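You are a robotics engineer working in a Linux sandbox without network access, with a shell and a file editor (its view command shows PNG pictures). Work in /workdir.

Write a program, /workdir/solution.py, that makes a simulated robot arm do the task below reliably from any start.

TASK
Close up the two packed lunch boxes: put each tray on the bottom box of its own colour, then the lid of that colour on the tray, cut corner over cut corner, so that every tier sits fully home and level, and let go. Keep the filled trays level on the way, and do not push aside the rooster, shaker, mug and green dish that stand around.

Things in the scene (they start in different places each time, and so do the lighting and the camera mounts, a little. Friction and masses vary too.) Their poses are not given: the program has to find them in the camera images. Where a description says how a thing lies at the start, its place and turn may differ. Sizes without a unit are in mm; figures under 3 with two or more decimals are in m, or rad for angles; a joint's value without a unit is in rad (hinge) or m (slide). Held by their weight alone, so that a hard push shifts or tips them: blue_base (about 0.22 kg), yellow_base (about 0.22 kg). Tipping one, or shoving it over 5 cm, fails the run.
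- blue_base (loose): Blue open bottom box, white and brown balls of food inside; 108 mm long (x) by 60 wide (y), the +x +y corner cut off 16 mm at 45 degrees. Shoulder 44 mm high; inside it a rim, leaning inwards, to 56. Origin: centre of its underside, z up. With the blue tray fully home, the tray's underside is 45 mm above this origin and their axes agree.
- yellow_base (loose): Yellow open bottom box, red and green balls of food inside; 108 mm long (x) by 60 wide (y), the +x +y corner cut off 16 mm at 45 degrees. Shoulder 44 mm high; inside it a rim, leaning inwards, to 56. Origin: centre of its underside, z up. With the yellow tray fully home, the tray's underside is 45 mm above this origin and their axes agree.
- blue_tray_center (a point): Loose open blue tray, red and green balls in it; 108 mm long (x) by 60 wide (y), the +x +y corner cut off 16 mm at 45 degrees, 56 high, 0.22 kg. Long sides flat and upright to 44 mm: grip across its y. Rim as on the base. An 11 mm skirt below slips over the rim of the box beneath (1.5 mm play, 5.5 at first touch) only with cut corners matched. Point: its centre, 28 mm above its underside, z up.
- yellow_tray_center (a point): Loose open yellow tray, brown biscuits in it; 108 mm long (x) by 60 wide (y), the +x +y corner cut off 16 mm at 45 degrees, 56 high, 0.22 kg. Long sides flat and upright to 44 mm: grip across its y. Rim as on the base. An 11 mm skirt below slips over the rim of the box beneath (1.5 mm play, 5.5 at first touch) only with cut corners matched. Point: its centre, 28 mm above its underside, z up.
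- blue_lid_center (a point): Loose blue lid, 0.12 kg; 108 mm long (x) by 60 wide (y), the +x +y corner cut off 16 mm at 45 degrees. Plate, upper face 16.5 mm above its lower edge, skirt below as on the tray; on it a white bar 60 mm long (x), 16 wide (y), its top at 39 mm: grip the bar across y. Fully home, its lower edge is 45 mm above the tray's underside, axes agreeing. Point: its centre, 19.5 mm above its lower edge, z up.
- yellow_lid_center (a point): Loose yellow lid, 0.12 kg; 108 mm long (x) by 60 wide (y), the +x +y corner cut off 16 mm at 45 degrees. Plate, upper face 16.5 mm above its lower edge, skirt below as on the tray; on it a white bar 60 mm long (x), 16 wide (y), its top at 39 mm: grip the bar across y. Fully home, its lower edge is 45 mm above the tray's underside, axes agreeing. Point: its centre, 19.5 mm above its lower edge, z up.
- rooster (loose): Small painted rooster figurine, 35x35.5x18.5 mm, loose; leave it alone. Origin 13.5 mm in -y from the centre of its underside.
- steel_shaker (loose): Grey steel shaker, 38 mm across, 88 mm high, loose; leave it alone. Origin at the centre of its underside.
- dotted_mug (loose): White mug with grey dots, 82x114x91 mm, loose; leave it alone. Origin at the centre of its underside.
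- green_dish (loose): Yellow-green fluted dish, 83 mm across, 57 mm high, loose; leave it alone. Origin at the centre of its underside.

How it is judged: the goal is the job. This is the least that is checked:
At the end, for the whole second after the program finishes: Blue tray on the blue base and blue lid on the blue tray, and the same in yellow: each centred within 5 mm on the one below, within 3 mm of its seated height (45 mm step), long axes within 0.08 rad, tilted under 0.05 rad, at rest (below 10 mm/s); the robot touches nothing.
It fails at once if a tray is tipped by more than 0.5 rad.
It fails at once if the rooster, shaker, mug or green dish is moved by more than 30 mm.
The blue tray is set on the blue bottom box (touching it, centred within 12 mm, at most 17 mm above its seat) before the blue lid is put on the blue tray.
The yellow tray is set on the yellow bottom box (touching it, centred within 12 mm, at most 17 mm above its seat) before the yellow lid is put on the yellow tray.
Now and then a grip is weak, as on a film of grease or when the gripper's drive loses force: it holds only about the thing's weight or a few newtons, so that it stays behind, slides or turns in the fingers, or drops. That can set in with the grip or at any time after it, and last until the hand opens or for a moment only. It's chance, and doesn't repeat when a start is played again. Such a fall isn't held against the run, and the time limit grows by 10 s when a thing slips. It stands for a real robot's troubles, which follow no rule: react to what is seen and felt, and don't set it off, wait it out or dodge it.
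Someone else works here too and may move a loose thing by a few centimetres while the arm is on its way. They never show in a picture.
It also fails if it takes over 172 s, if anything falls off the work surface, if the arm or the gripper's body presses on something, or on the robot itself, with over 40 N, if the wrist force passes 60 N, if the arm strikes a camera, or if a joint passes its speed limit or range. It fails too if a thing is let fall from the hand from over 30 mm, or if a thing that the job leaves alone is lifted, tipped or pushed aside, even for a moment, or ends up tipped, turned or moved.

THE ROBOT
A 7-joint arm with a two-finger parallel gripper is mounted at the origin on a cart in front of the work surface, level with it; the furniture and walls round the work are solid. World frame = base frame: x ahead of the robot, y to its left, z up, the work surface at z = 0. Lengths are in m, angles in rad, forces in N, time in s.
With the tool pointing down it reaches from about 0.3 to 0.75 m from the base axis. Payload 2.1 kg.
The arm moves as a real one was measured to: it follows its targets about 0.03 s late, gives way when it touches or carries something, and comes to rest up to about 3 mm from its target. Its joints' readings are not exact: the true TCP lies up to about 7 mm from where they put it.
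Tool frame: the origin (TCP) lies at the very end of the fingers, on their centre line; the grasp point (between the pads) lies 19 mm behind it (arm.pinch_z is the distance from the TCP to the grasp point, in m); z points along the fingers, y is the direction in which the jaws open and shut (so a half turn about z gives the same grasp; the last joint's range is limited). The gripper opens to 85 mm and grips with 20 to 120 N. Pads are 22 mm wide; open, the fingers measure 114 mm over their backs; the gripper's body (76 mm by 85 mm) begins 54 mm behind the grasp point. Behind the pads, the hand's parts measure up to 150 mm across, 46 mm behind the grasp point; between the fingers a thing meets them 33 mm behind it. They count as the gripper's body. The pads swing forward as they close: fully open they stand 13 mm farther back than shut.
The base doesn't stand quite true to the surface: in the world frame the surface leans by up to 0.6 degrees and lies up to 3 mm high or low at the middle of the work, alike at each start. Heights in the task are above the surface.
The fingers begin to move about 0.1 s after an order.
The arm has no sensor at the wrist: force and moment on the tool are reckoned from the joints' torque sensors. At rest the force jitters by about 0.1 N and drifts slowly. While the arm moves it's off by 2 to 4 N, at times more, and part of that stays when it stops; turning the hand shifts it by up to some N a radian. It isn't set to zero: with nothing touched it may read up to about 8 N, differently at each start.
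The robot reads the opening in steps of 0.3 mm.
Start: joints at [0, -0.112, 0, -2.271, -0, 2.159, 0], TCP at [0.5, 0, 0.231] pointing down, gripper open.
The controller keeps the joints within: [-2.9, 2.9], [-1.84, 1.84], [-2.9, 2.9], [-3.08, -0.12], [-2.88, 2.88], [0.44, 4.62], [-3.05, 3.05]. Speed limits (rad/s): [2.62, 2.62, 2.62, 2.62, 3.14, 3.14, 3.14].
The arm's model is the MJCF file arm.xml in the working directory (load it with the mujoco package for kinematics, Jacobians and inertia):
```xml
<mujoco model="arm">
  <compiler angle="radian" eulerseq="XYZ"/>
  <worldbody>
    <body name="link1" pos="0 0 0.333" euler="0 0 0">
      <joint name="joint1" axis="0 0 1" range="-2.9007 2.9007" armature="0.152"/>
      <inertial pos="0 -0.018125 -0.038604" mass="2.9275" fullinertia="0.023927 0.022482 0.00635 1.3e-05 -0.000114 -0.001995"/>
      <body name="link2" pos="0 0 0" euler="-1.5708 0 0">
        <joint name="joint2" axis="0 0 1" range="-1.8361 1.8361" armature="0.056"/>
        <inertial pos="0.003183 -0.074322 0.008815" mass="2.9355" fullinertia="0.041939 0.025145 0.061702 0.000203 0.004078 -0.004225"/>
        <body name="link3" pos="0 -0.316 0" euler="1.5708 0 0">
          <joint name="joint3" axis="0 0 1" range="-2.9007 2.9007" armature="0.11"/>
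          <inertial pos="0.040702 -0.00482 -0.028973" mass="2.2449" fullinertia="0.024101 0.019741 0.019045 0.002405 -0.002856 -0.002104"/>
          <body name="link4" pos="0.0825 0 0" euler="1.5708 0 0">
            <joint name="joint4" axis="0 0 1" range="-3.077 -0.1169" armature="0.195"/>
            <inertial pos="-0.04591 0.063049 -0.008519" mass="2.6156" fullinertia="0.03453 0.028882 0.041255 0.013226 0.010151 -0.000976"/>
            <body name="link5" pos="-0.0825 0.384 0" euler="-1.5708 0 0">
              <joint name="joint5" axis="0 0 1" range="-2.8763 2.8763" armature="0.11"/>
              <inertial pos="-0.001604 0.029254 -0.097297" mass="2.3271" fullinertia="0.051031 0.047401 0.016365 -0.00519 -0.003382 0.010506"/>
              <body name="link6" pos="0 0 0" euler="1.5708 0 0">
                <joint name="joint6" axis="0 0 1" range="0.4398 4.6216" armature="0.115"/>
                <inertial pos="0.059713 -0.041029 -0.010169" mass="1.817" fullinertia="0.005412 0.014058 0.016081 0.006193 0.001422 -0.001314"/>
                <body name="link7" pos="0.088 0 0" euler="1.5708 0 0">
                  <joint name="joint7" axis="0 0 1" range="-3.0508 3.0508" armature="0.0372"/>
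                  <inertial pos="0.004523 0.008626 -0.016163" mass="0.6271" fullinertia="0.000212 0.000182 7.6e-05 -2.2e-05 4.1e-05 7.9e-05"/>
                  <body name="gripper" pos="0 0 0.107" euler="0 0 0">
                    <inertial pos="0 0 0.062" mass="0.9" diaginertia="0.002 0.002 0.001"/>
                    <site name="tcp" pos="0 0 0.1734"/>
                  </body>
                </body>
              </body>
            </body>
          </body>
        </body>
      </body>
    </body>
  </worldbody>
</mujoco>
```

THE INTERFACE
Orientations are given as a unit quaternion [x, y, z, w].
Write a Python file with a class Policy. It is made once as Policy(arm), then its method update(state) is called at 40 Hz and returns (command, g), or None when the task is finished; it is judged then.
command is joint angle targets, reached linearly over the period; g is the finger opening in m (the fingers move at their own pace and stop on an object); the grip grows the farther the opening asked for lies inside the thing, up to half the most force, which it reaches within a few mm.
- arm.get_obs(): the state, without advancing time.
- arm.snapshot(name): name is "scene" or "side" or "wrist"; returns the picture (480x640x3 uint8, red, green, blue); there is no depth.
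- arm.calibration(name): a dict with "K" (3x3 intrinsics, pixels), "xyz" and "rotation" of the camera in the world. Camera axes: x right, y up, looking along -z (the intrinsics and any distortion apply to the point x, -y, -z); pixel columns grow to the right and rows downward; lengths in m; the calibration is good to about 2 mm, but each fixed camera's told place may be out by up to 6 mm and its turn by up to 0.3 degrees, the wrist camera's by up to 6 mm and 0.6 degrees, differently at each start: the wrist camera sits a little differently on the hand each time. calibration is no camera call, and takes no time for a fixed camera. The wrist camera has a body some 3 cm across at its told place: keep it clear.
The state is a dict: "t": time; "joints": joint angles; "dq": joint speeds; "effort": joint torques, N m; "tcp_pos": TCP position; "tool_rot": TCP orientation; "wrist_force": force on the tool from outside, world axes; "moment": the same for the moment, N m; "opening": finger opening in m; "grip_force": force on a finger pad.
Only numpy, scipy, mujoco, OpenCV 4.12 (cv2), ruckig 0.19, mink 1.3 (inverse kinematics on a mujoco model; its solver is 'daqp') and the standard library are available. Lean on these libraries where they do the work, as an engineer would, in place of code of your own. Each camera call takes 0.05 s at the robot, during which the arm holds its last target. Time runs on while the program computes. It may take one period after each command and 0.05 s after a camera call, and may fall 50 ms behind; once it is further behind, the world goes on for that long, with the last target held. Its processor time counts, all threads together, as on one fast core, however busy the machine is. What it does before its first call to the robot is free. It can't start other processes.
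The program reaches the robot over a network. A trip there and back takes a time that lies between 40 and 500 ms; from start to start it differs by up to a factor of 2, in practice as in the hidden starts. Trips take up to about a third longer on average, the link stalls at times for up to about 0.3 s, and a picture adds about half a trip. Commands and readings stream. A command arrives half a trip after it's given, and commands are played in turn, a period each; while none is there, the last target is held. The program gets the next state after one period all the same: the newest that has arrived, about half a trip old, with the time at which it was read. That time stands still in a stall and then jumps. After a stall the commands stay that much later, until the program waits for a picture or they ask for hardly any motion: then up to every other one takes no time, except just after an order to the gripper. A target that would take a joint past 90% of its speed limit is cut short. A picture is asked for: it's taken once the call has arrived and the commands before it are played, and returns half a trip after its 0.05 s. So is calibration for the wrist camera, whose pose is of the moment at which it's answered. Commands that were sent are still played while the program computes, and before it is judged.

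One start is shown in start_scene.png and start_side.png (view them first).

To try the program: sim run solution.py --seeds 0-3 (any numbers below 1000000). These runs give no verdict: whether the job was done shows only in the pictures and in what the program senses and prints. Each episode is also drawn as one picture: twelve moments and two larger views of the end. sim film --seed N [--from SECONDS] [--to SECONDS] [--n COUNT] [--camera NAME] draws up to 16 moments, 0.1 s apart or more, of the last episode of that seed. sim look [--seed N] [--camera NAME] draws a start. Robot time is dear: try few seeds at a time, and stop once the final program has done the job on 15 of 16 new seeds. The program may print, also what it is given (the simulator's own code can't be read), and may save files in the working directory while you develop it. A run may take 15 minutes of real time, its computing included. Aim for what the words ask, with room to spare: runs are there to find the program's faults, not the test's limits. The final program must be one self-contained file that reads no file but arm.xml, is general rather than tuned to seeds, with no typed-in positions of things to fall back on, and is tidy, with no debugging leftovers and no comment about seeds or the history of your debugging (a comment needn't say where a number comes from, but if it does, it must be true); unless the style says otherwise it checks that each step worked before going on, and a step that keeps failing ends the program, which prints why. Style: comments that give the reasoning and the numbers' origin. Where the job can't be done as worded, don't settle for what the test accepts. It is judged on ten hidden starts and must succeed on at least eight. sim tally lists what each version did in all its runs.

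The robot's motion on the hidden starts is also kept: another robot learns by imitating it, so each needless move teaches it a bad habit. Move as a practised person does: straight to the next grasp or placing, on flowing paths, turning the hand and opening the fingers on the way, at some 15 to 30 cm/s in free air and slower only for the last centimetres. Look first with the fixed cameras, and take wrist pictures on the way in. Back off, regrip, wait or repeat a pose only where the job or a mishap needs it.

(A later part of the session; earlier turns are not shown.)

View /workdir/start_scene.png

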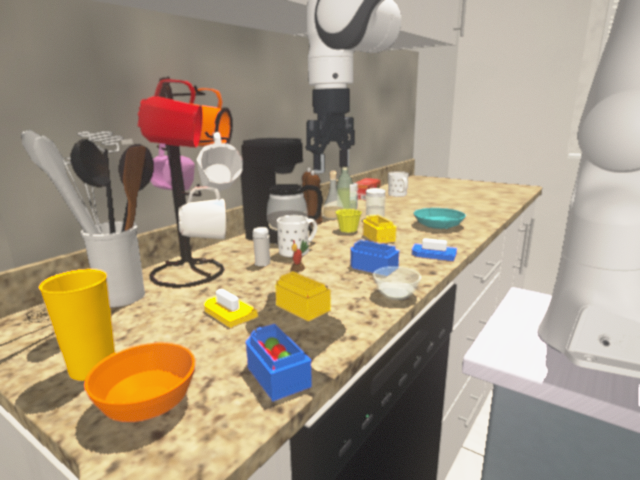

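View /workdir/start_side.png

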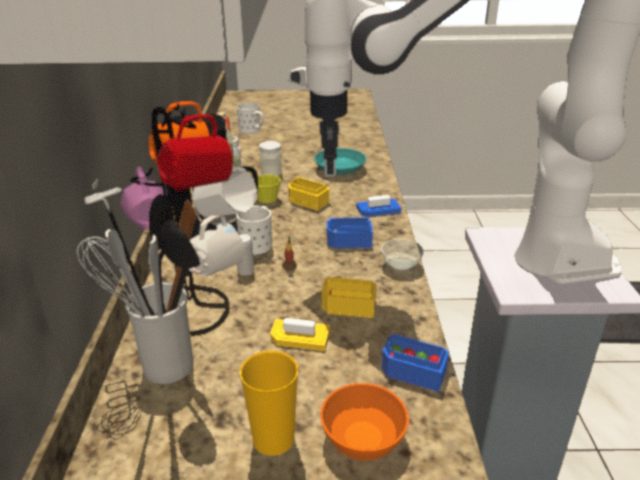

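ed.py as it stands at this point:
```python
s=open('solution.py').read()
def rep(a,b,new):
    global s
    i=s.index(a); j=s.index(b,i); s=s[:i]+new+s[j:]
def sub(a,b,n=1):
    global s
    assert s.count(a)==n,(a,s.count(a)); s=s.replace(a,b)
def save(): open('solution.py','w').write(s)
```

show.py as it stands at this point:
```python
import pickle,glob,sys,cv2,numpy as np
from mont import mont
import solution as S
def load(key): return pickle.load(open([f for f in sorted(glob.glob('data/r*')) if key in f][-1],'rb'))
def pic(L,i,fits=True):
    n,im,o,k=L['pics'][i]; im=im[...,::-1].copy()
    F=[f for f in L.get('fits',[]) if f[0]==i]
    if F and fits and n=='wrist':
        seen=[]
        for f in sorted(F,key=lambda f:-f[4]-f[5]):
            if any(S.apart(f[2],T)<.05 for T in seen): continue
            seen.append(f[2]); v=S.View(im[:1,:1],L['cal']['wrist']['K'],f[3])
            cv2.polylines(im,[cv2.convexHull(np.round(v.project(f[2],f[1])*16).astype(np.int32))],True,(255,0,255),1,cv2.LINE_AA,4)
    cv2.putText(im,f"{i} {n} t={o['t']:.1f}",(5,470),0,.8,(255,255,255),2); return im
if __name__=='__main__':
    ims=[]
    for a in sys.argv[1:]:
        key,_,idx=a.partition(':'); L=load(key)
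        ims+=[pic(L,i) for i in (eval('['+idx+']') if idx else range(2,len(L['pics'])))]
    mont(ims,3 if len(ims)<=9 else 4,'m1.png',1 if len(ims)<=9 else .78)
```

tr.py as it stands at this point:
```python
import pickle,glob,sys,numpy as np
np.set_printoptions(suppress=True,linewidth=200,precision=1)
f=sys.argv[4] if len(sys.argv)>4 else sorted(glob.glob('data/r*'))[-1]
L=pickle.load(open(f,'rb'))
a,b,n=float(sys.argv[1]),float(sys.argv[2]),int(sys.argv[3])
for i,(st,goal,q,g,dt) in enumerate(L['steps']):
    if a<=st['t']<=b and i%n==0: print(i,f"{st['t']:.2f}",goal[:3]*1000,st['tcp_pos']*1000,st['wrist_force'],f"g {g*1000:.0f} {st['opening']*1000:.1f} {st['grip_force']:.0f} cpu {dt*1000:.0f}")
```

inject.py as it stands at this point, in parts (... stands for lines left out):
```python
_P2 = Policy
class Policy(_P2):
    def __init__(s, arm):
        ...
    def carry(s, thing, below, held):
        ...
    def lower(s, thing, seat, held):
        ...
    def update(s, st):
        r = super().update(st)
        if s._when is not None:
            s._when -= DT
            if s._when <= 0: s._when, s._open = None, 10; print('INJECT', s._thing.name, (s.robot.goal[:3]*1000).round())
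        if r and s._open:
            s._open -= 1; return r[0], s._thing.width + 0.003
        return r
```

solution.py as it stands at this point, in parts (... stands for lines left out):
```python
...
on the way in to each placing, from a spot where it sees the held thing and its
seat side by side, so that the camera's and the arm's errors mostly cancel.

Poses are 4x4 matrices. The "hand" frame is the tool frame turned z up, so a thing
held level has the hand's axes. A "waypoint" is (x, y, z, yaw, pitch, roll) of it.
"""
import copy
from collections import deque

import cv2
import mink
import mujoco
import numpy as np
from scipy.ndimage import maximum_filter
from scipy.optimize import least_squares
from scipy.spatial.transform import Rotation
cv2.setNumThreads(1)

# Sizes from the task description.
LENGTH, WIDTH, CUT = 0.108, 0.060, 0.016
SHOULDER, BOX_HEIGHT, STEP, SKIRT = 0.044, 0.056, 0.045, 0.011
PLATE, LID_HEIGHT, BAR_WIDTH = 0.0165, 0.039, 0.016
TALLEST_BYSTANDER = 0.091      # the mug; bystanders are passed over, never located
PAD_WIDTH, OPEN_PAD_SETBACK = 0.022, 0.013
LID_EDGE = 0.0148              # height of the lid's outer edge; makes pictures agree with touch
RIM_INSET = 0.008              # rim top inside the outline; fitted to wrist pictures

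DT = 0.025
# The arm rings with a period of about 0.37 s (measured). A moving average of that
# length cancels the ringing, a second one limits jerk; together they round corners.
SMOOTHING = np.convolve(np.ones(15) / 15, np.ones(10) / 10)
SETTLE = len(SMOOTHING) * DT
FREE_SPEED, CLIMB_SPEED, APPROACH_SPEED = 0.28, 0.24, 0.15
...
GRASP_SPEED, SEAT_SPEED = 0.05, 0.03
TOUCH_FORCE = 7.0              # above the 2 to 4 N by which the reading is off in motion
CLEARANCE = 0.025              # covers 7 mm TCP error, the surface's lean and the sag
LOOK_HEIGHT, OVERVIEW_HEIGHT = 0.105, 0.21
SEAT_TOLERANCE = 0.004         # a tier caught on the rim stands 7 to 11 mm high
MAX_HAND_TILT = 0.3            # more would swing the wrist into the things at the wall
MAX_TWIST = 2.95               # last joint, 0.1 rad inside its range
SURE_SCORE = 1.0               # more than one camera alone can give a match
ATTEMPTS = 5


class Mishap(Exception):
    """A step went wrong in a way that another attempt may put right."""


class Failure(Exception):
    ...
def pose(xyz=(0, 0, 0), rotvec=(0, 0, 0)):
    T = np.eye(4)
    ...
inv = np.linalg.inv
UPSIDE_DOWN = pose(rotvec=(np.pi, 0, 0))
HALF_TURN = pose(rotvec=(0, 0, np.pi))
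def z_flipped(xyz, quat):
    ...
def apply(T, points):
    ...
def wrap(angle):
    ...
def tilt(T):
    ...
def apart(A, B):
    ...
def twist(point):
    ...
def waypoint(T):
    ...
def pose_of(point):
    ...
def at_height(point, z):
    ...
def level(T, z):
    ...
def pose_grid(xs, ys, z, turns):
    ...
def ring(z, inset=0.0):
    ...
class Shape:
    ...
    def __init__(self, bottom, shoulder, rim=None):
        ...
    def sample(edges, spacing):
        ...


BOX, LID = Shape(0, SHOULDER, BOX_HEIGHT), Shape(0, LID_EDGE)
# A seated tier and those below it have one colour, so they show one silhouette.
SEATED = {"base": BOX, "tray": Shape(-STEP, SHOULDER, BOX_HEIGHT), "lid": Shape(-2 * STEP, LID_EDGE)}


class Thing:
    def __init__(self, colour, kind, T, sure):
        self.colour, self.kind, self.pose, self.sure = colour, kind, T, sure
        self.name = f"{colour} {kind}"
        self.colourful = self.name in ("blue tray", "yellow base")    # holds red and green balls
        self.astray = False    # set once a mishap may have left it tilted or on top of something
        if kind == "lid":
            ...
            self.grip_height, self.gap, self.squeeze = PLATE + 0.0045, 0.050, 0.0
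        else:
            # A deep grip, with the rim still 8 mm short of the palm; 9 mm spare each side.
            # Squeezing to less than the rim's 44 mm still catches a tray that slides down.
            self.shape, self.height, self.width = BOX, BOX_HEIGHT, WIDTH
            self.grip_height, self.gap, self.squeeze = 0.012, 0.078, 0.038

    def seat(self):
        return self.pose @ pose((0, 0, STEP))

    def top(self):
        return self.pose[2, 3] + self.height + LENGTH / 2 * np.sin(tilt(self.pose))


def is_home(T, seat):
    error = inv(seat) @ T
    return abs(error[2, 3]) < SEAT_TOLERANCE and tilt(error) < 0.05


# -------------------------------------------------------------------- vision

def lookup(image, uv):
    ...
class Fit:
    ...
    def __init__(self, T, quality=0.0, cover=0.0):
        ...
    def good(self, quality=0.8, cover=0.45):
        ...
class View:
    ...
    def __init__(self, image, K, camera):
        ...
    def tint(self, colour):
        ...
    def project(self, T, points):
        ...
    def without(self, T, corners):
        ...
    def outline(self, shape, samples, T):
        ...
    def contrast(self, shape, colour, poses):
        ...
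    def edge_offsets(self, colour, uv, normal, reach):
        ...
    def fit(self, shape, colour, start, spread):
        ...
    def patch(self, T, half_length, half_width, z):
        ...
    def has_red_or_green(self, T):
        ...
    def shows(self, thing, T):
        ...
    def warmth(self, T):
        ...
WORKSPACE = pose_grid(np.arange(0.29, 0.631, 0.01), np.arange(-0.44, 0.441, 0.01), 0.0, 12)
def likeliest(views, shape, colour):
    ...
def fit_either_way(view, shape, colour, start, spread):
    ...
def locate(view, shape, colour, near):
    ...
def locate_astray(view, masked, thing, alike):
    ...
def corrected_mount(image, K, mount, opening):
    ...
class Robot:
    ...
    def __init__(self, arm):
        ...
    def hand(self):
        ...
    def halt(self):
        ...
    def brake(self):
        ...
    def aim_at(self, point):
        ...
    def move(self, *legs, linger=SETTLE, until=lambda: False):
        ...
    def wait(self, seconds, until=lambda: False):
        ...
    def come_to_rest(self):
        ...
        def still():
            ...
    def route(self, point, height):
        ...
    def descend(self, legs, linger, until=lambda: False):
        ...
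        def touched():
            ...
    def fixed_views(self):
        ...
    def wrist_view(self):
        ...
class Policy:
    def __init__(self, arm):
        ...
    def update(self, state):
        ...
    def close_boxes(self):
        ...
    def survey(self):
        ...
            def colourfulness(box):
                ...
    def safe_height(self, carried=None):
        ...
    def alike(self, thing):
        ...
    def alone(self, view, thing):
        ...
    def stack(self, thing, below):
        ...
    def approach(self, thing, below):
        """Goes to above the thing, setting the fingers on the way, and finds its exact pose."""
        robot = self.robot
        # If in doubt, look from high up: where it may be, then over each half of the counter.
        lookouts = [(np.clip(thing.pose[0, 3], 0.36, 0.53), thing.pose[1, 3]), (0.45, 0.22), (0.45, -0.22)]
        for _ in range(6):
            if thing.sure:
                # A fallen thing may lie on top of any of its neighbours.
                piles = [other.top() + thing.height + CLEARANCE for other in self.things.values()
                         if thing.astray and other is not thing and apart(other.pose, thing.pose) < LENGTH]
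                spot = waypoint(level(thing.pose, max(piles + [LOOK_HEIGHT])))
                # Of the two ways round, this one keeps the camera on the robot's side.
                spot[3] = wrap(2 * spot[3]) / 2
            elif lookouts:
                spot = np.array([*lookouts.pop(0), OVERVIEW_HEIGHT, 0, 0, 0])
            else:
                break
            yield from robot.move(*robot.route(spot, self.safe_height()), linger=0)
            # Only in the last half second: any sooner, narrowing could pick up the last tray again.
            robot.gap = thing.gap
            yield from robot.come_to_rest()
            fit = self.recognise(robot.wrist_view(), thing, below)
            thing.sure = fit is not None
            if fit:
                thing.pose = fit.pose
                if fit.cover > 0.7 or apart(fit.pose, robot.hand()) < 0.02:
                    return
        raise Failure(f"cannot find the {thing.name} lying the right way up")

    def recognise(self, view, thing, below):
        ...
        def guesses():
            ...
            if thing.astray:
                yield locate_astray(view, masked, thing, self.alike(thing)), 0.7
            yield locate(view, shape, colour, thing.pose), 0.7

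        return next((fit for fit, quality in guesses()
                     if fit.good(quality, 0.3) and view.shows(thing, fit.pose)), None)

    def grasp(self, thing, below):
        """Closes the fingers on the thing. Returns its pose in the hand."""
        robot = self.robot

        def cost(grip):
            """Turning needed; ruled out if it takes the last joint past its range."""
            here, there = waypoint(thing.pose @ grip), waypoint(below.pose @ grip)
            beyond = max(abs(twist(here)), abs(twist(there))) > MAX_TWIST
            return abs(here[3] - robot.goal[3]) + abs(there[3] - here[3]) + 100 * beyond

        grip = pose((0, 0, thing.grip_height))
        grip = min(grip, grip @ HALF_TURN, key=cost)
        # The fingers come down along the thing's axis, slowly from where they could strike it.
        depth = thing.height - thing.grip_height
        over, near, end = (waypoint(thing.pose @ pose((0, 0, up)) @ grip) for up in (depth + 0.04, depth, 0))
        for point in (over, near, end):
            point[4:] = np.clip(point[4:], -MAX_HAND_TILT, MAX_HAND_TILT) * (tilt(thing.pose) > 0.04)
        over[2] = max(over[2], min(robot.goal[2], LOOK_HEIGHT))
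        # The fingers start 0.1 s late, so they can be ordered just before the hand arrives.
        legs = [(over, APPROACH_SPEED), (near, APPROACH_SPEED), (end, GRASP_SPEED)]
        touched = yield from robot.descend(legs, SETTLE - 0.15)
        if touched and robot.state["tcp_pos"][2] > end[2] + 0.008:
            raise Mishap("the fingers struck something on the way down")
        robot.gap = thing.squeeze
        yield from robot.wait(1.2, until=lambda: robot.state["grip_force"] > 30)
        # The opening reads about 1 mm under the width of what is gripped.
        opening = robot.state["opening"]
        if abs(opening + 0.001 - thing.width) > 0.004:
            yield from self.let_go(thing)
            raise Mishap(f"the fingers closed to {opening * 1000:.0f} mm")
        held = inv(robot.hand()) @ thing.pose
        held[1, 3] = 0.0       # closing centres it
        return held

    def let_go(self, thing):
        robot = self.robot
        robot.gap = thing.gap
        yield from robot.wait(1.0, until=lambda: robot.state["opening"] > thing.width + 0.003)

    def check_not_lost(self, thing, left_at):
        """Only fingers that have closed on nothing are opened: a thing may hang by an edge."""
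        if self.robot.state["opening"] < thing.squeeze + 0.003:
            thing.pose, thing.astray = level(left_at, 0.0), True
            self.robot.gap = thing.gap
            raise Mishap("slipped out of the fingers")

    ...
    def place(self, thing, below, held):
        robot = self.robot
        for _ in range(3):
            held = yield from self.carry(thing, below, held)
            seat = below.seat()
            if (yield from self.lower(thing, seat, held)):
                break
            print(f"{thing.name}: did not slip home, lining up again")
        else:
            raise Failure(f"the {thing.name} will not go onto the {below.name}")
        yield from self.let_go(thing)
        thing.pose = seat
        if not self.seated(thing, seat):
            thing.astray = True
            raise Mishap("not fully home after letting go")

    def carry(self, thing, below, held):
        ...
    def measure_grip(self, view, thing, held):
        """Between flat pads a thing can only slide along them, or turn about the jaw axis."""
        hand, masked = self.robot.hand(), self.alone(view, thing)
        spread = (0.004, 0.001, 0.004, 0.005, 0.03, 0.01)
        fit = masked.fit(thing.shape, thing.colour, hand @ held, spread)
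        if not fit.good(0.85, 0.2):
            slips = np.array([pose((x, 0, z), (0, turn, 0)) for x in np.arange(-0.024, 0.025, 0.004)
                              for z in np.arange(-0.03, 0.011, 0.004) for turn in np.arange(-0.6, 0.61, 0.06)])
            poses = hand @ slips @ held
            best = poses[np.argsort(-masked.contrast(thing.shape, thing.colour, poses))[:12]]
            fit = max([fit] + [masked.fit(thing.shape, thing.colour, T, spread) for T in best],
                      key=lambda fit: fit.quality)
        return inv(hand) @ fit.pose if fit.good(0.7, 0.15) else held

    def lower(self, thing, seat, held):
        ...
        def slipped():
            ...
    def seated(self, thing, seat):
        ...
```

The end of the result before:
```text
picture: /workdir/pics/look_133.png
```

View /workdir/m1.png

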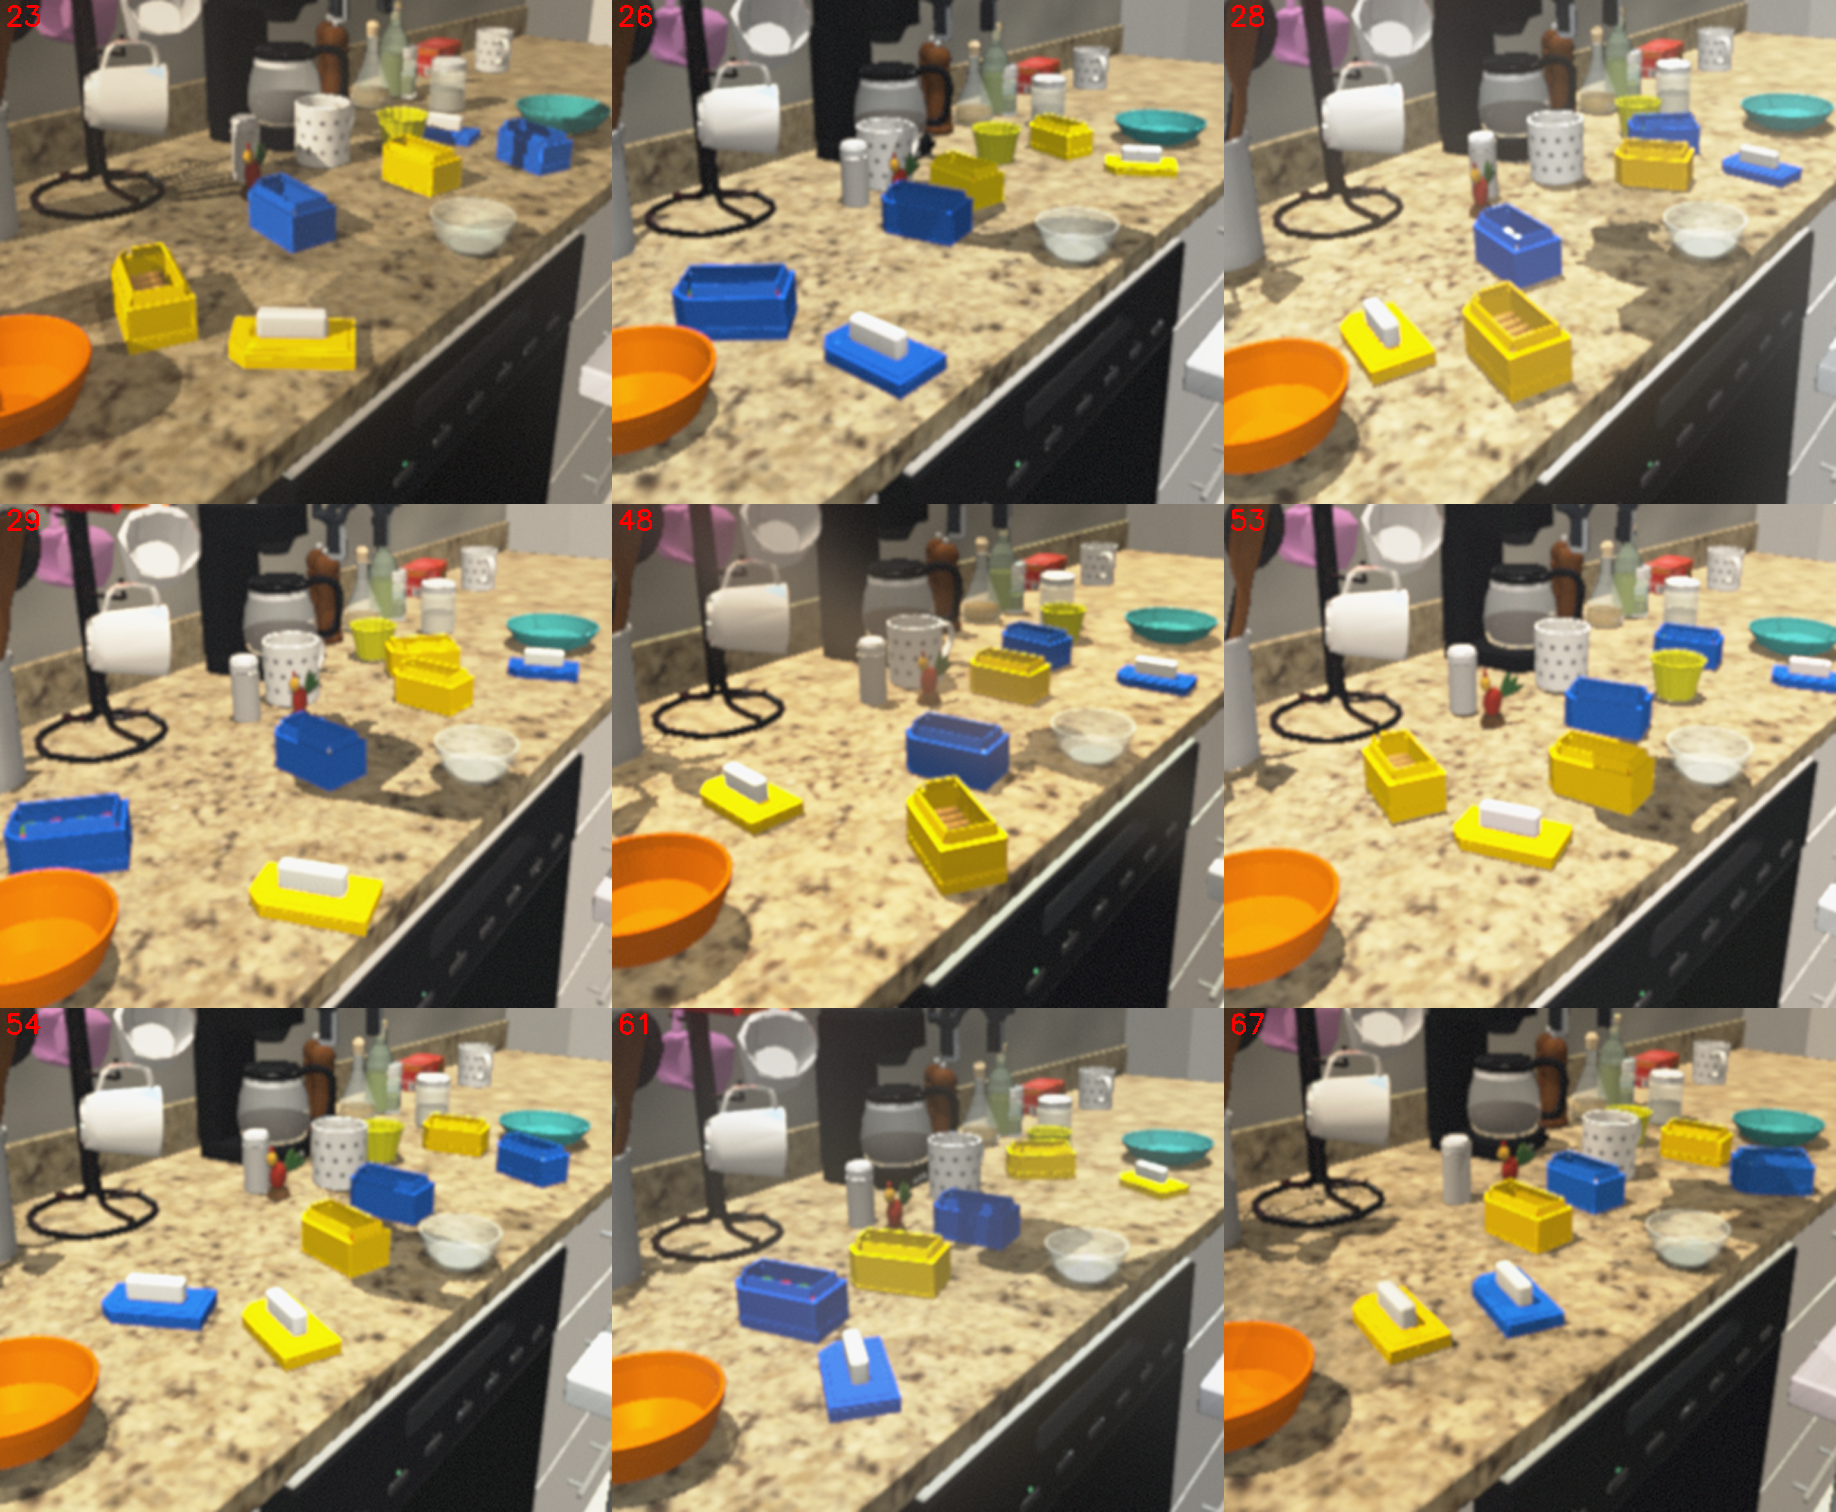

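```bash
cd /workdir && cp solution.py sol_v10.py && cat > e1.py <<'E'
from ed import *
sub("from collections import deque\n","from collections import deque, namedtuple\n")
sub("PAD_WIDTH, OPEN_PAD_SETBACK = 0.022, 0.013\n","PAD_WIDTH, FINGER_THICKNESS, OPEN_PAD_SETBACK = 0.022, 0.0145, 0.013\n")
sub("ATTEMPTS = 5\n","ATTEMPTS = 6\n")
rep("class Thing:","    def seat(self):",'''# The TCP's height on the thing, the width between the pads, and the opening on the way down.
Grip = namedtuple("Grip", "height width gap")


class Thing:
    def __init__(self, colour, kind, T, sure):
        self.colour, self.kind, self.pose, self.sure = colour, kind, T, sure
        self.name = f"{colour} {kind}"
        self.colourful = self.name in ("blue tray", "yellow base")    # holds red and green balls
        self.astray = False    # set once a mishap may have left it tilted or on top of something
        # grips: the firmest, then a higher and narrower one for when something is in the way.
        # wide: an opening at which the fingers leave the outline in view.
        if kind == "lid":
            # Finger tips 4.5 mm above the plate leave 18 mm of the bar between the pads.
            self.shape, self.height, self.wide, self.squeeze = LID, LID_HEIGHT, 0.050, 0.0
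            self.grips = [Grip(PLATE + 0.0045, BAR_WIDTH, 0.032), Grip(PLATE + 0.012, BAR_WIDTH, 0.026)]
        else:
            # The deep grip has the rim still 8 mm short of the palm; the other takes the rim.
            # Squeezing to less than the rim's 44 mm still catches a tray that slides down.
            self.shape, self.height, self.wide, self.squeeze = BOX, BOX_HEIGHT, 0.078, 0.038
            self.grips = [Grip(0.012, WIDTH, 0.072), Grip(0.043, 0.050, 0.058)]
        self.grip = self.grips[0]

''')
sub('''

def is_home(''','''
    def contains(self, points):
        x, y, z = apply(inv(self.pose), points).T
        return np.any((np.abs(x) < LENGTH / 2) & (np.abs(y) < WIDTH / 2) & (z < self.height))


def is_home(''')
sub("robot.gap = thing.gap\n            yield from robot.come_to_rest()","robot.gap = thing.wide\n            yield from robot.come_to_rest()")
rep("    def grasp(self, thing, below):","        over, near, end =",'''    def has_room(self, thing, grip):
        """Do the fingers' backs come down 2 mm clear of the other things?"""
        back = grip.gap / 2 + FINGER_THICKNESS + 0.002
        corners = apply(thing.pose, np.array([[x * PAD_WIDTH / 2, y * back, grip.height]
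                                              for x in (-1, 1) for y in (-1, 1)]))
        return not any(other.contains(corners) for other in self.things.values() if other is not thing)

    def grasp(self, thing, below):
        """Closes the fingers on the thing. Returns its pose in the hand."""
        robot = self.robot

        def cost(grip):
            """Turning needed; ruled out if it takes the last joint past its range."""
            here, there = waypoint(thing.pose @ grip), waypoint(below.pose @ grip)
            beyond = max(abs(twist(here)), abs(twist(there))) > MAX_TWIST
            return abs(here[3] - robot.goal[3]) + abs(there[3] - here[3]) + 100 * beyond

        thing.grip = thing.grips[0 if self.has_room(thing, thing.grips[0]) else -1]
        robot.gap = thing.grip.gap
        grip = pose((0, 0, thing.grip.height))
        grip = min(grip, grip @ HALF_TURN, key=cost)
        # The fingers come down along the thing's axis, slowly from where they could strike it.
        depth = thing.height - thing.grip.height
''')
sub('''            raise Mishap("the fingers struck''','''            thing.grips = thing.grips[-1:]
            raise Mishap("the fingers struck''')
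sub('''        if abs(opening + 0.001 - thing.width) > 0.004:
            yield from self.let_go(thing)
''','''        if abs(opening + 0.001 - thing.grip.width) > 0.004:
            yield from self.let_go(thing, thing.grip.gap)
''')
rep("    def let_go(self","    def check_not_lost",'''    def let_go(self, thing, gap):
        robot = self.robot
        robot.gap = gap
        yield from robot.wait(1.0, until=lambda: robot.state["opening"] > thing.grip.width + 0.003)

''')
sub("self.robot.gap = thing.gap","self.robot.gap = thing.wide")
sub("        yield from self.let_go(thing)\n        thing.pose = seat","        yield from self.let_go(thing, thing.wide)\n        thing.pose = seat")
sub("np.arange(-0.03, 0.011, 0.004)","np.arange(-0.036, 0.009, 0.004)")
save()
E
python e1.py && sed -i 's/s._thing.width/s._thing.grip.width/' inject.py && grep -n "thing.gap\|thing.width\|grip_height" solution.py; cat solution.py wrap.py > dev.py; sim run dev.py --seeds 23,29,61
```

```text
seed 23: ran (45.68 s, 1.11 s of it while the program computed)
  peaks (forces smoothed over 0.04 s; joint_speed as a share of its limit): {'wrist_N': 13.77, 'joint_speed': 0.35}; upsets: ['blue_tray was moved 27 mm at 3.0 s']
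  printed:
    data/r1799217958473610873.pkl
    [0.9]     corrected_mount [-0.0032  0.0002 -0.0068]
    [4.4]     locate blue [ 435.7 -295.4    0.5  -37.3   -0.7    0.3] q 1.00 1.00 moved 30
    [9.5]     measure_grip [  0.4  -0.  -12.5  -0.3  -1.6   0.2] was [  0.9   0.  -12.1  -0.   -0.8   0.3] q 1.00 0.46
    [9.5]     locate blue [528.8 107.2   0.3 -26.7  -0.5   0.4] q 1.00 0.89 moved 1
    [11.3]     descend True meas-end [-1.1 -1.   5.7] [-4.7 -0.5 14.3]
    [12.0]     seated True [-0.1 -0.6  0.2 -0.   0.6  0.4] q 0.99 0.65
    [14.4]     locate yellow [493.9 337.9   0.4 -50.8  -0.3   0.2] q 1.00 1.00 moved 9
    [19.6]     measure_grip [  0.1  -0.  -12.6   0.   -1.2   0.1] was [  0.5   0.  -12.1   0.3  -0.5   0.1] q 1.00 0.46
    [19.6]     locate yellow [ 499.5 -132.1   -0.   -20.5   -0.5   -0.1] q 0.98 0.98 moved 1
    [21.6]     descend True meas-end [-0.9  0.3  5.9] [-4.2  2.2 12.4]
    [22.3]     seated True [ 0.4 -0.4  1.1  0.1 -1.3 -1.4] q 0.99 0.64
    [24.6]     locate blue [ 579.6 -342.5    4.    16.7   -0.    -0.1] q 1.00 1.00 moved 8
    [30.0]     measure_grip [ -0.1   0.  -21.7  -0.1  -1.7   0.1] was [  0.9   0.  -20.8   0.2  -0.1   0.1] q 1.00 0.69
    [30.0]     locate blue [528.9 106.6  45.5 -26.1   0.1   1.4] q 0.98 0.98 moved 1
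    [31.9]     descend True meas-end [-0.1 -0.9  5.3] [-2.  -1.   7.5]
    [32.6]     seated True [ 0.6 -1.6  0.4 -1.4  1.7  1.2] q 0.69 0.51
    [35.0]     locate yellow [358.2 296.9  -1.8  63.7  -0.    0. ] q 1.00 1.00 moved 11
    [40.4]     measure_grip [ -0.3   0.1 -20.8  -0.2  -1.4  -0.1] was [  1.    0.  -21.1   0.   -0.1  -0.1] q 0.99 0.70
    [40.4]     locate yellow [ 499.6 -131.9   43.6  -21.    -0.3   -1.1] q 0.91 0.91 moved 0
    [42.5]     descend True meas-end [-0.8  0.8  7.2] [-2.1  2.1  9.2]
    [43.3]     seated True [ 0.9  1.1  2.2  0.9  0.3 -1.8] q 0.88 0.60
    [44.2] Both lunch boxes are closed.
seed 29: ran (49.0 s, 1.63 s of it while the program computed)
  peaks (forces smoothed over 0.04 s; joint_speed as a share of its limit): {'wrist_N': 11.43, 'joint_speed': 0.42}
  printed:
    data/r1799217958494453170.pkl
    [1.1]     corrected_mount [-0.0054  0.0002 -0.0043]
    [5.1]     locate yellow [ 570.9 -279.1    2.5   79.6    0.3   -0.2] q 0.99 0.99 moved 9
    [9.9]     measure_grip [  0.6  -0.2 -12.2   0.1  -0.2  -0.2] was [  0.6   0.  -12.6   0.1   0.    0. ] q 0.96 0.46
    [9.9]     locate yellow [ 491.8 -164.7    0.8   -7.1   -0.1    0.2] q 0.99 0.90 moved 2
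    [11.9]     descend True meas-end [-0.7 -0.2  5.6] [-2.9  0.4  9. ]
    [12.8]     seated True [-0.2  0.1  0.5  0.1 -1.9  0.7] q 0.97 0.66
    [16.3]     locate blue [574.4 384.4   1.1  81.7   0.1  -0.6] q 1.00 1.00 moved 21
    [22.1]     measure_grip [  1.1  -0.4 -11.3   0.4  -0.8  -0.7] was [  0.9   0.  -12.    0.2   0.   -0.5] q 1.00 0.46
    [22.1]     locate blue [500.7  98.8   0.7 -15.7  -0.5  -0.5] q 1.00 0.93 moved 2
    [24.3]     descend True meas-end [-0.9 -1.   5.2] [-5.7 -0.5 12. ]
    [25.2]     seated True [-0.6 -0.6 -0.2 -0.1  0.2  0.9] q 1.00 0.67
    [27.8]     locate yellow [342.3 312.1  -1.7  32.1  -0.2  -0.1] q 0.99 0.99 moved 8
    [33.0]     measure_grip [  1.1  -0.2 -20.8   0.9  -1.4  -0.1] was [  0.9   0.  -21.6   0.3  -0.2  -0.1] q 1.00 0.70
    [33.0]     locate yellow [ 492.9 -164.8   45.6   -7.2   -1.5    0.6] q 1.00 1.00 moved 1
    [35.0]     descend True meas-end [-0.8 -0.1  5.5] [-4.6 -0.7  7.9]
    [35.9]     seated True [-1.1 -1.4  1.   0.3 -0.5  1.9] q 0.94 0.70
    [38.4]     locate blue [ 405.7 -373.1    1.3   33.6   -0.1   -0.1] q 1.00 1.00 moved 5
    [43.8]     measure_grip [  0.3  -0.2 -21.2   0.8  -1.   -0. ] was [  0.5   0.  -20.9  -0.1  -0.2   0. ] q 1.00 0.70
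    [43.8]     locate blue [499.3  98.5  44.6 -15.1  -0.1   1. ] q 1.00 1.00 moved 1
    [45.7]     descend True meas-end [-0.4 -0.9  5.8] [-1.2  0.1  9. ]
    [46.6]     seated True [ 0.5 -0.8  0.8 -0.5 -0.9  1.6] q 0.97 0.73
    [47.5] Both lunch boxes are closed.
seed 61: ran (44.68 s, 1.6 s of it while the program computed)
  peaks (forces smoothed over 0.04 s; joint_speed as a share of its limit): {'wrist_N': 12.06, 'joint_speed': 0.62}; upsets: ['blue_tray was moved 24 mm at 3.3 s']
  printed:
    data/r1799217958490626585.pkl
    [0.8]     corrected_mount [0. 0. 0.]
    [4.5]     locate blue [537.8 308.3   1.4  20.9  -0.2  -0.3] q 1.00 0.87 moved 29
    [9.0]     measure_grip [  0.5  -3.7 -12.8  -0.4  -1.3  -0.2] was [  0.6   0.  -12.2  -0.   -0.2  -0.4] q 0.99 0.45
    [9.0]     locate blue [522.8 -25.9   0.4  14.1  -0.5  -0.4] q 1.00 0.99 moved 0
    [11.0]     descend True meas-end [-0.8 -0.   5.8] [-2.8 -0.2 10.2]
    [11.7]     seated True [ 0.7 -0.4  1.2 -0.3 -1.4 -0.9] q 1.00 0.62
    [14.3]     locate yellow [ 595.9 -322.     3.3   70.2    0.2   -0.4] q 1.00 1.00 moved 16
    [19.4]     measure_grip [ -0.8  -3.6 -14.2  -1.2   0.2   0.2] was [ -0.9   0.  -14.2  -0.1   0.3   0.1] q 0.95 0.46
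    [19.4]     locate yellow [510.  147.7   0.6  31.5  -0.3  -0.1] q 0.92 0.83 moved 2
    [21.5]     descend True meas-end [-1.  -0.5  5.2] [-3.2 -1.4 10.1]
    [22.2]     seated True [-0.  -0.4  0.3 -0.5 -0.5 -0.3] q 1.00 0.65
    [24.4]     locate blue [396.4 329.9  -0.4 -68.8  -0.    0.1] q 1.00 0.92 moved 6
    [29.1]     measure_grip [  0.6  -3.5 -21.5  -0.2  -1.    0.2] was [  0.3   0.  -21.2   0.3  -0.1   0.1] q 1.00 0.71
    [29.1]     locate blue [522.1 -25.4  44.8  13.9  -1.5  -1.5] q 1.00 1.00 moved 1
    [30.9]     descend True meas-end [-0.7  0.1  6. ] [-4.6  0.2 14.7]
    [31.6]     seated True [ 0.3  1.2 -0.3 -0.3 -0.4 -1.8] q 0.96 0.66
    [34.3]     locate yellow [ 411.7 -358.5    0.3  -40.8   -0.1   -0. ] q 1.00 0.88 moved 12
    [39.7]     measure_grip [  0.3  -3.5 -20.2  -0.3  -1.2   0.2] was [  0.6   0.  -21.4   0.2  -0.2   0.1] q 1.00 0.72
    [39.7]     locate yellow [509.7 147.6  45.5  31.7  -0.3  -0. ] q 0.93 0.93 moved 0
    [41.6]     descend True meas-end [-0.6 -0.6  5.1] [-2.2 -1.   8.2]
    [42.3]     seated True [-0.2 -0.6 -0.4 -0.6  0.2  0.6] q 0.89 0.68
    [43.2] Both lunch boxes are closed.
seed 23 drawn, picture: /workdir/pics/film_36_23.png
seed 29 drawn, picture: /workdir/pics/film_36_29.png
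seed 61 drawn, picture: /workdir/pics/film_36_61.png
3 run
```

```bash
cd /workdir && python show.py 0873:9 3170:3,6 6585:2,6,12
```

View /workdir/m1.png

View /workdir/pics/film_36_29.png

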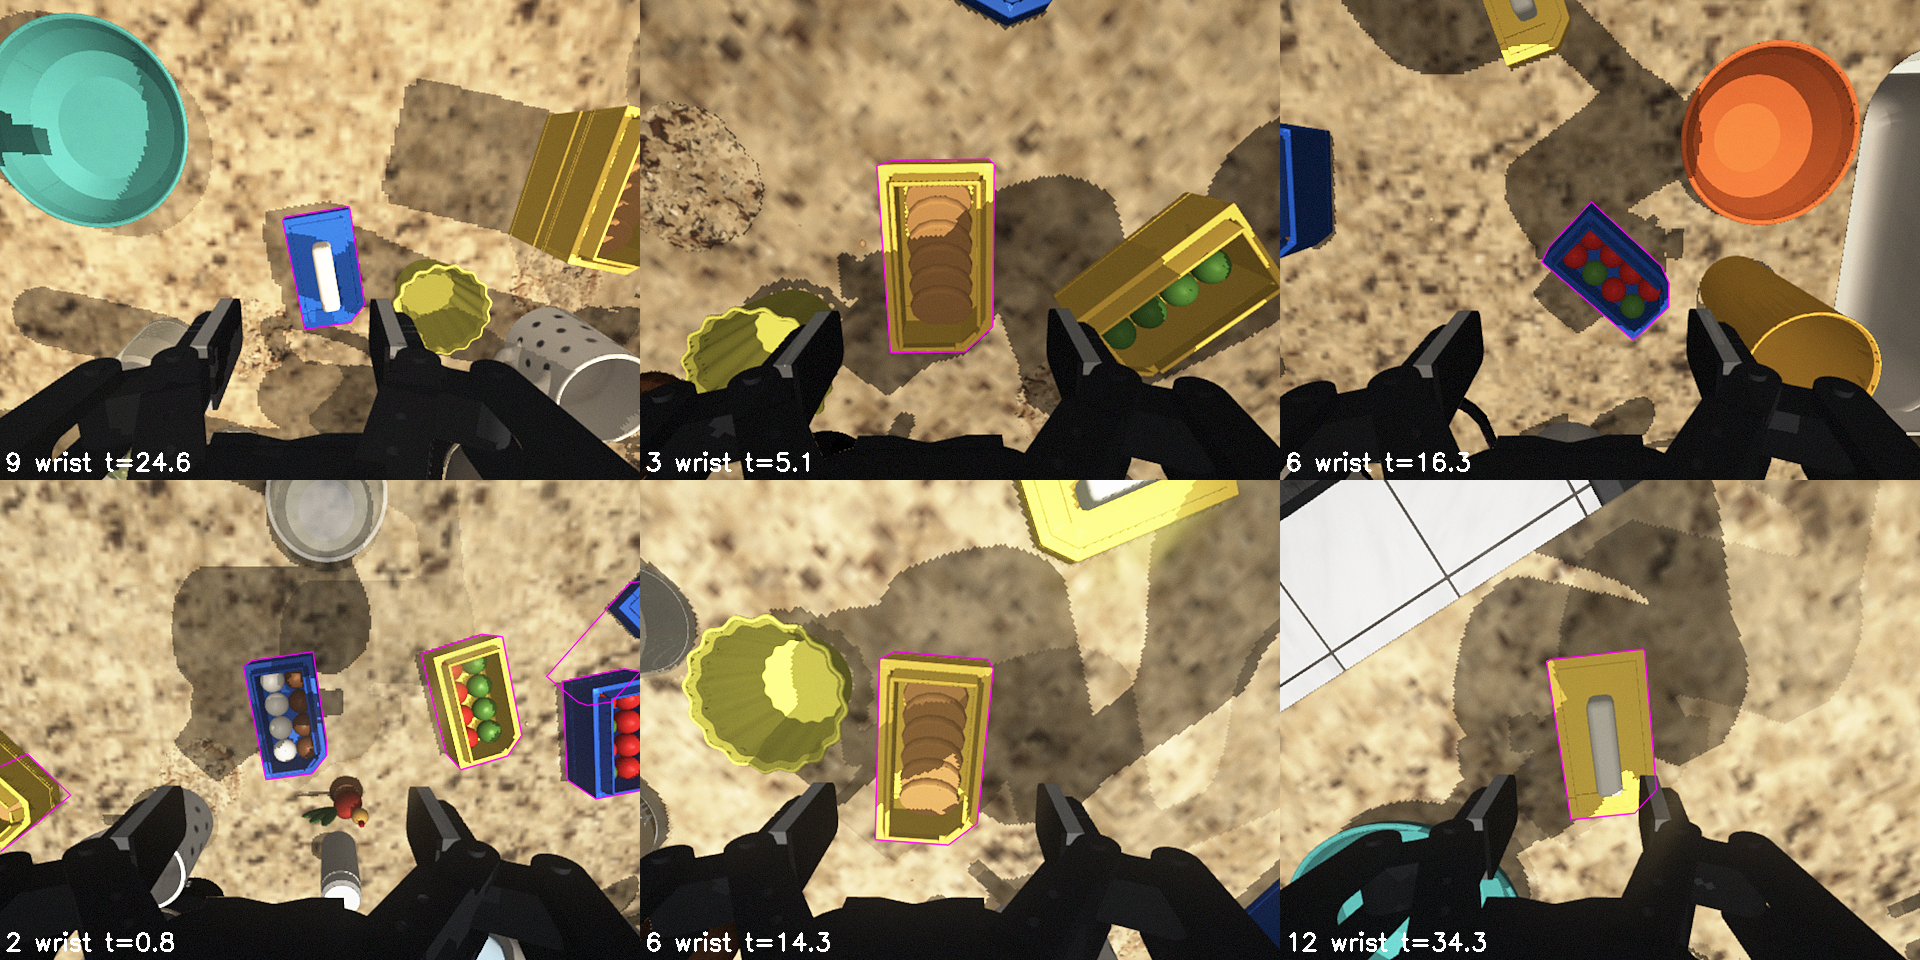

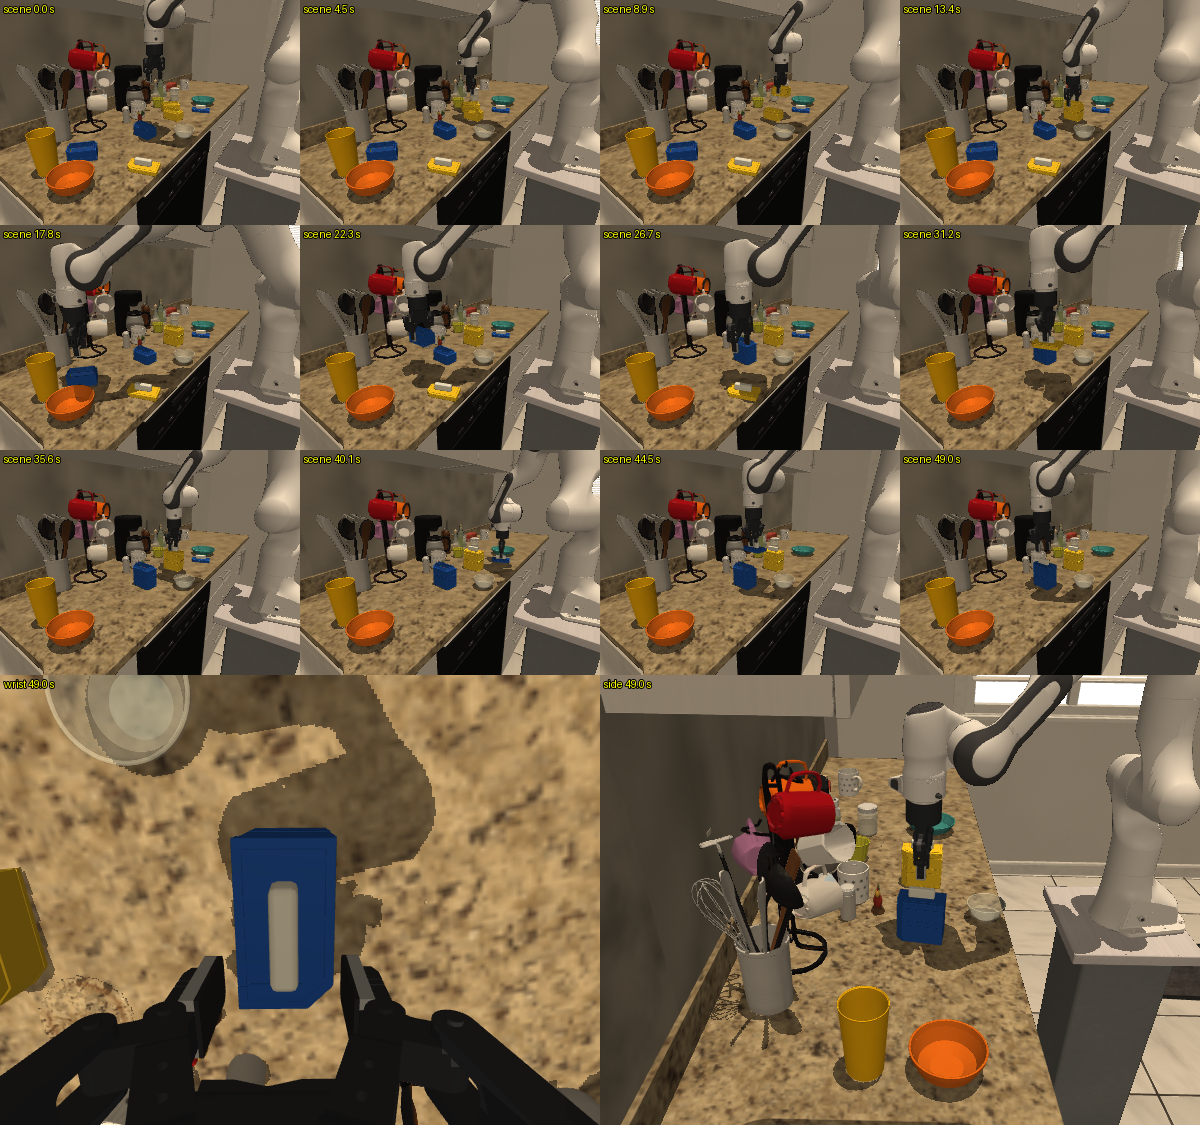

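```bash
cd /workdir && sim tally | tail -2; sim film --seed 61 --from 14.5 --to 18 --n 9 --camera wrist; python tr.py 14.3 18.2 4 $(ls data/r*6585.pkl); cat > t13.py <<'E'
from show import *
L=load('6585'); n,im,o,k=L['pics'][2]
c=L['cal']['wrist']
cv2.imwrite('m2.png',cv2.resize(im[270:400,130:490,::-1],None,fx=4,fy=4,interpolation=cv2.INTER_CUBIC))
E
python t13.py
```

View /workdir/m2.png

```text
version 11, dev.py: 3 runs, on seeds 23,29,61; peak wrist force 14 N, highest fall 0 mm, largest shift of a thing to be left alone 0 mm
The program as it stands hasn't run.
picture: /workdir/pics/part_1_61.png
428 14.34 [ 580.5 -320.   105. ] [ 579.9 -320.5  104.2] [-3.1  2.3  0.2] g 72 78.1 0 cpu 0
432 14.43 [ 582.5 -320.2  104.6] [ 579.9 -320.5  104.2] [-2.9  2.2  0.1] g 72 78.1 0 cpu 0
436 14.53 [ 586.  -320.6  102.4] [ 579.9 -320.5  104.2] [-2.9  2.3  0.4] g 72 78.1 0 cpu 0
440 14.64 [ 590.2 -321.    96.8] [ 580.4 -320.6  104.5] [-2.9  2.3  0.5] g 72 72.0 0 cpu 0
444 14.73 [ 593.6 -321.4   87.5] [ 582.5 -321.2  104.5] [-2.9  2.2  0.8] g 72 72.0 0 cpu 0
448 14.84 [ 595.4 -321.6   76.1] [ 587.  -321.6  100.8] [-2.6  2.5  1.4] g 72 72.0 0 cpu 1
452 14.93 [ 595.8 -321.7   65. ] [ 590.1 -321.3   94.2] [-2.7  1.6  0.5] g 72 72.0 0 cpu 0
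456 15.03 [ 595.8 -321.7   56.2] [ 593.4 -321.4   83.1] [-2.3  2.  -0.1] g 72 72.0 0 cpu 0
460 15.13 [ 595.8 -321.8   49.7] [ 594.7 -321.8   69.3] [-2.9  2.6  0.8] g 72 72.0 0 cpu 1
464 15.24 [ 595.8 -321.8   44.4] [ 595.  -321.9   57.7] [-1.2  2.3  0.8] g 72 72.0 0 cpu 0
468 15.34 [ 595.8 -321.8   39.4] [ 595.1 -322.    50.9] [-1.2  2.3  0.8] g 72 72.0 0 cpu 0
472 15.41 [ 595.8 -321.8   34.4] [ 595.1 -322.    47.7] [-1.5  2.5  1.2] g 72 72.0 0 cpu 0
476 15.53 [ 595.8 -321.8   29.4] [ 595.  -321.9   42.1] [-1.9  1.4  1.3] g 72 72.0 0 cpu 0
480 15.62 [ 595.8 -321.9   24.6] [ 594.9 -321.9   37.3] [-1.8  2.6  0.3] g 72 72.0 0 cpu 1
484 15.72 [ 595.8 -321.9   20.5] [ 594.8 -321.8   32. ] [-2.4  1.7 -0. ] g 72 72.0 0 cpu 0
488 15.83 [ 595.8 -321.9   17.6] [ 594.7 -321.8   26.6] [-2.2  3.  -0.6] g 72 72.0 0 cpu 0
492 15.93 [ 595.8 -321.9   15.9] [ 594.8 -321.8   22.1] [-1.9  2.6  0.4] g 72 72.0 0 cpu 0
496 16.03 [ 595.8 -321.9   15.3] [ 594.9 -321.8   18.2] [-1.4  1.7  0.4] g 38 72.0 0 cpu 0
500 16.13 [ 595.8 -321.9   15.3] [ 595.  -321.9   15.9] [-0.9  2.   1.5] g 38 72.0 1 cpu 0
504 16.24 [ 595.8 -321.9   15.3] [ 595.4 -322.1   15.8] [-1.2  2.3  1.9] g 38 72.0 1 cpu 0
508 16.32 [ 595.8 -321.9   15.3] [ 595.4 -322.1   15.8] [-0.6  2.8  3.2] g 38 70.6 1 cpu 0
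512 16.44 [ 595.8 -321.9   15.4] [ 597.3 -322.2   18. ] [-0.9  2.3  0.4] g 38 59.1 67 cpu 1
516 16.54 [ 595.8 -321.9   17.5] [ 596.8 -322.1   17.4] [-1.4  2.4  2.3] g 38 59.1 68 cpu 1
520 16.62 [ 595.8 -321.9   24.1] [ 596.8 -322.1   17.4] [-1.8  3.7  6. ] g 38 59.1 68 cpu 1
524 16.74 [ 595.8 -321.9   36.9] [ 596.8 -322.2   17.4] [-1.4  2.9  3.7] g 38 59.1 68 cpu 0
528 16.82 [ 595.8 -321.9   55.7] [ 596.9 -322.2   17.6] [-0.9  1.9 -2.1] g 38 59.1 68 cpu 1
532 16.85 [ 595.8 -321.8   78.3] [ 596.8 -322.2   17.9] [-1.3  2.2 -3.5] g 38 59.1 68 cpu 0
536 17.02 [ 595.6 -320.3  100.8] [ 597.6 -323.    35. ] [-1.8  1.4 -3.4] g 38 59.1 68 cpu 0
540 17.14 [ 594.7 -314.2  119.6] [ 596.7 -322.5   47.3] [-2.   0.  -2.9] g 38 59.1 68 cpu 0
544 17.24 [ 592.9 -301.2  132.4] [ 597.  -322.7   54.2] [-1.5  1.4 -8. ] g 38 59.1 68 cpu 1
548 17.34 [ 589.9 -281.1  138.9] [ 597.9 -323.2   80.3] [-1.9  1.1 -5.8] g 38 59.1 68 cpu 0
552 17.42 [ 586.3 -255.7  141. ] [ 596.8 -322.2  105. ] [-2.4  0.5 -1.5] g 38 59.1 68 cpu 0
556 17.53 [ 582.3 -228.2  141.1] [ 594.6 -314.6  129. ] [-2.5 -0.7 -0.8] g 38 59.1 68 cpu 0
560 17.63 [ 578.3 -200.5  141.1] [ 593.2 -298.9  134.4] [-1.4 -0.9 -3.1] g 38 59.1 68 cpu 0
564 17.74 [ 574.3 -172.8  141.1] [ 590.6 -273.   137.2] [-2.7 -0.3 -2.4] g 38 59.1 68 cpu 0
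568 17.84 [ 570.3 -145.1  141.1] [ 586.8 -244.8  140. ] [-1.7  1.8 -2.1] g 38 59.1 67 cpu 0
572 17.94 [ 566.3 -117.4  141.1] [ 581.9 -215.9  139.9] [-2.6  1.2 -2.6] g 38 59.1 67 cpu 0
576 18.00 [562.3 -89.7 141.1] [ 579.4 -199.7  139.1] [-2.7  1.6 -4.4] g 38 59.1 67 cpu 0
580 18.14 [558.3 -61.9 141.1] [ 573.8 -161.1  138.3] [-1.8  1.3 -4.5] g 38 59.1 67 cpu 0
```

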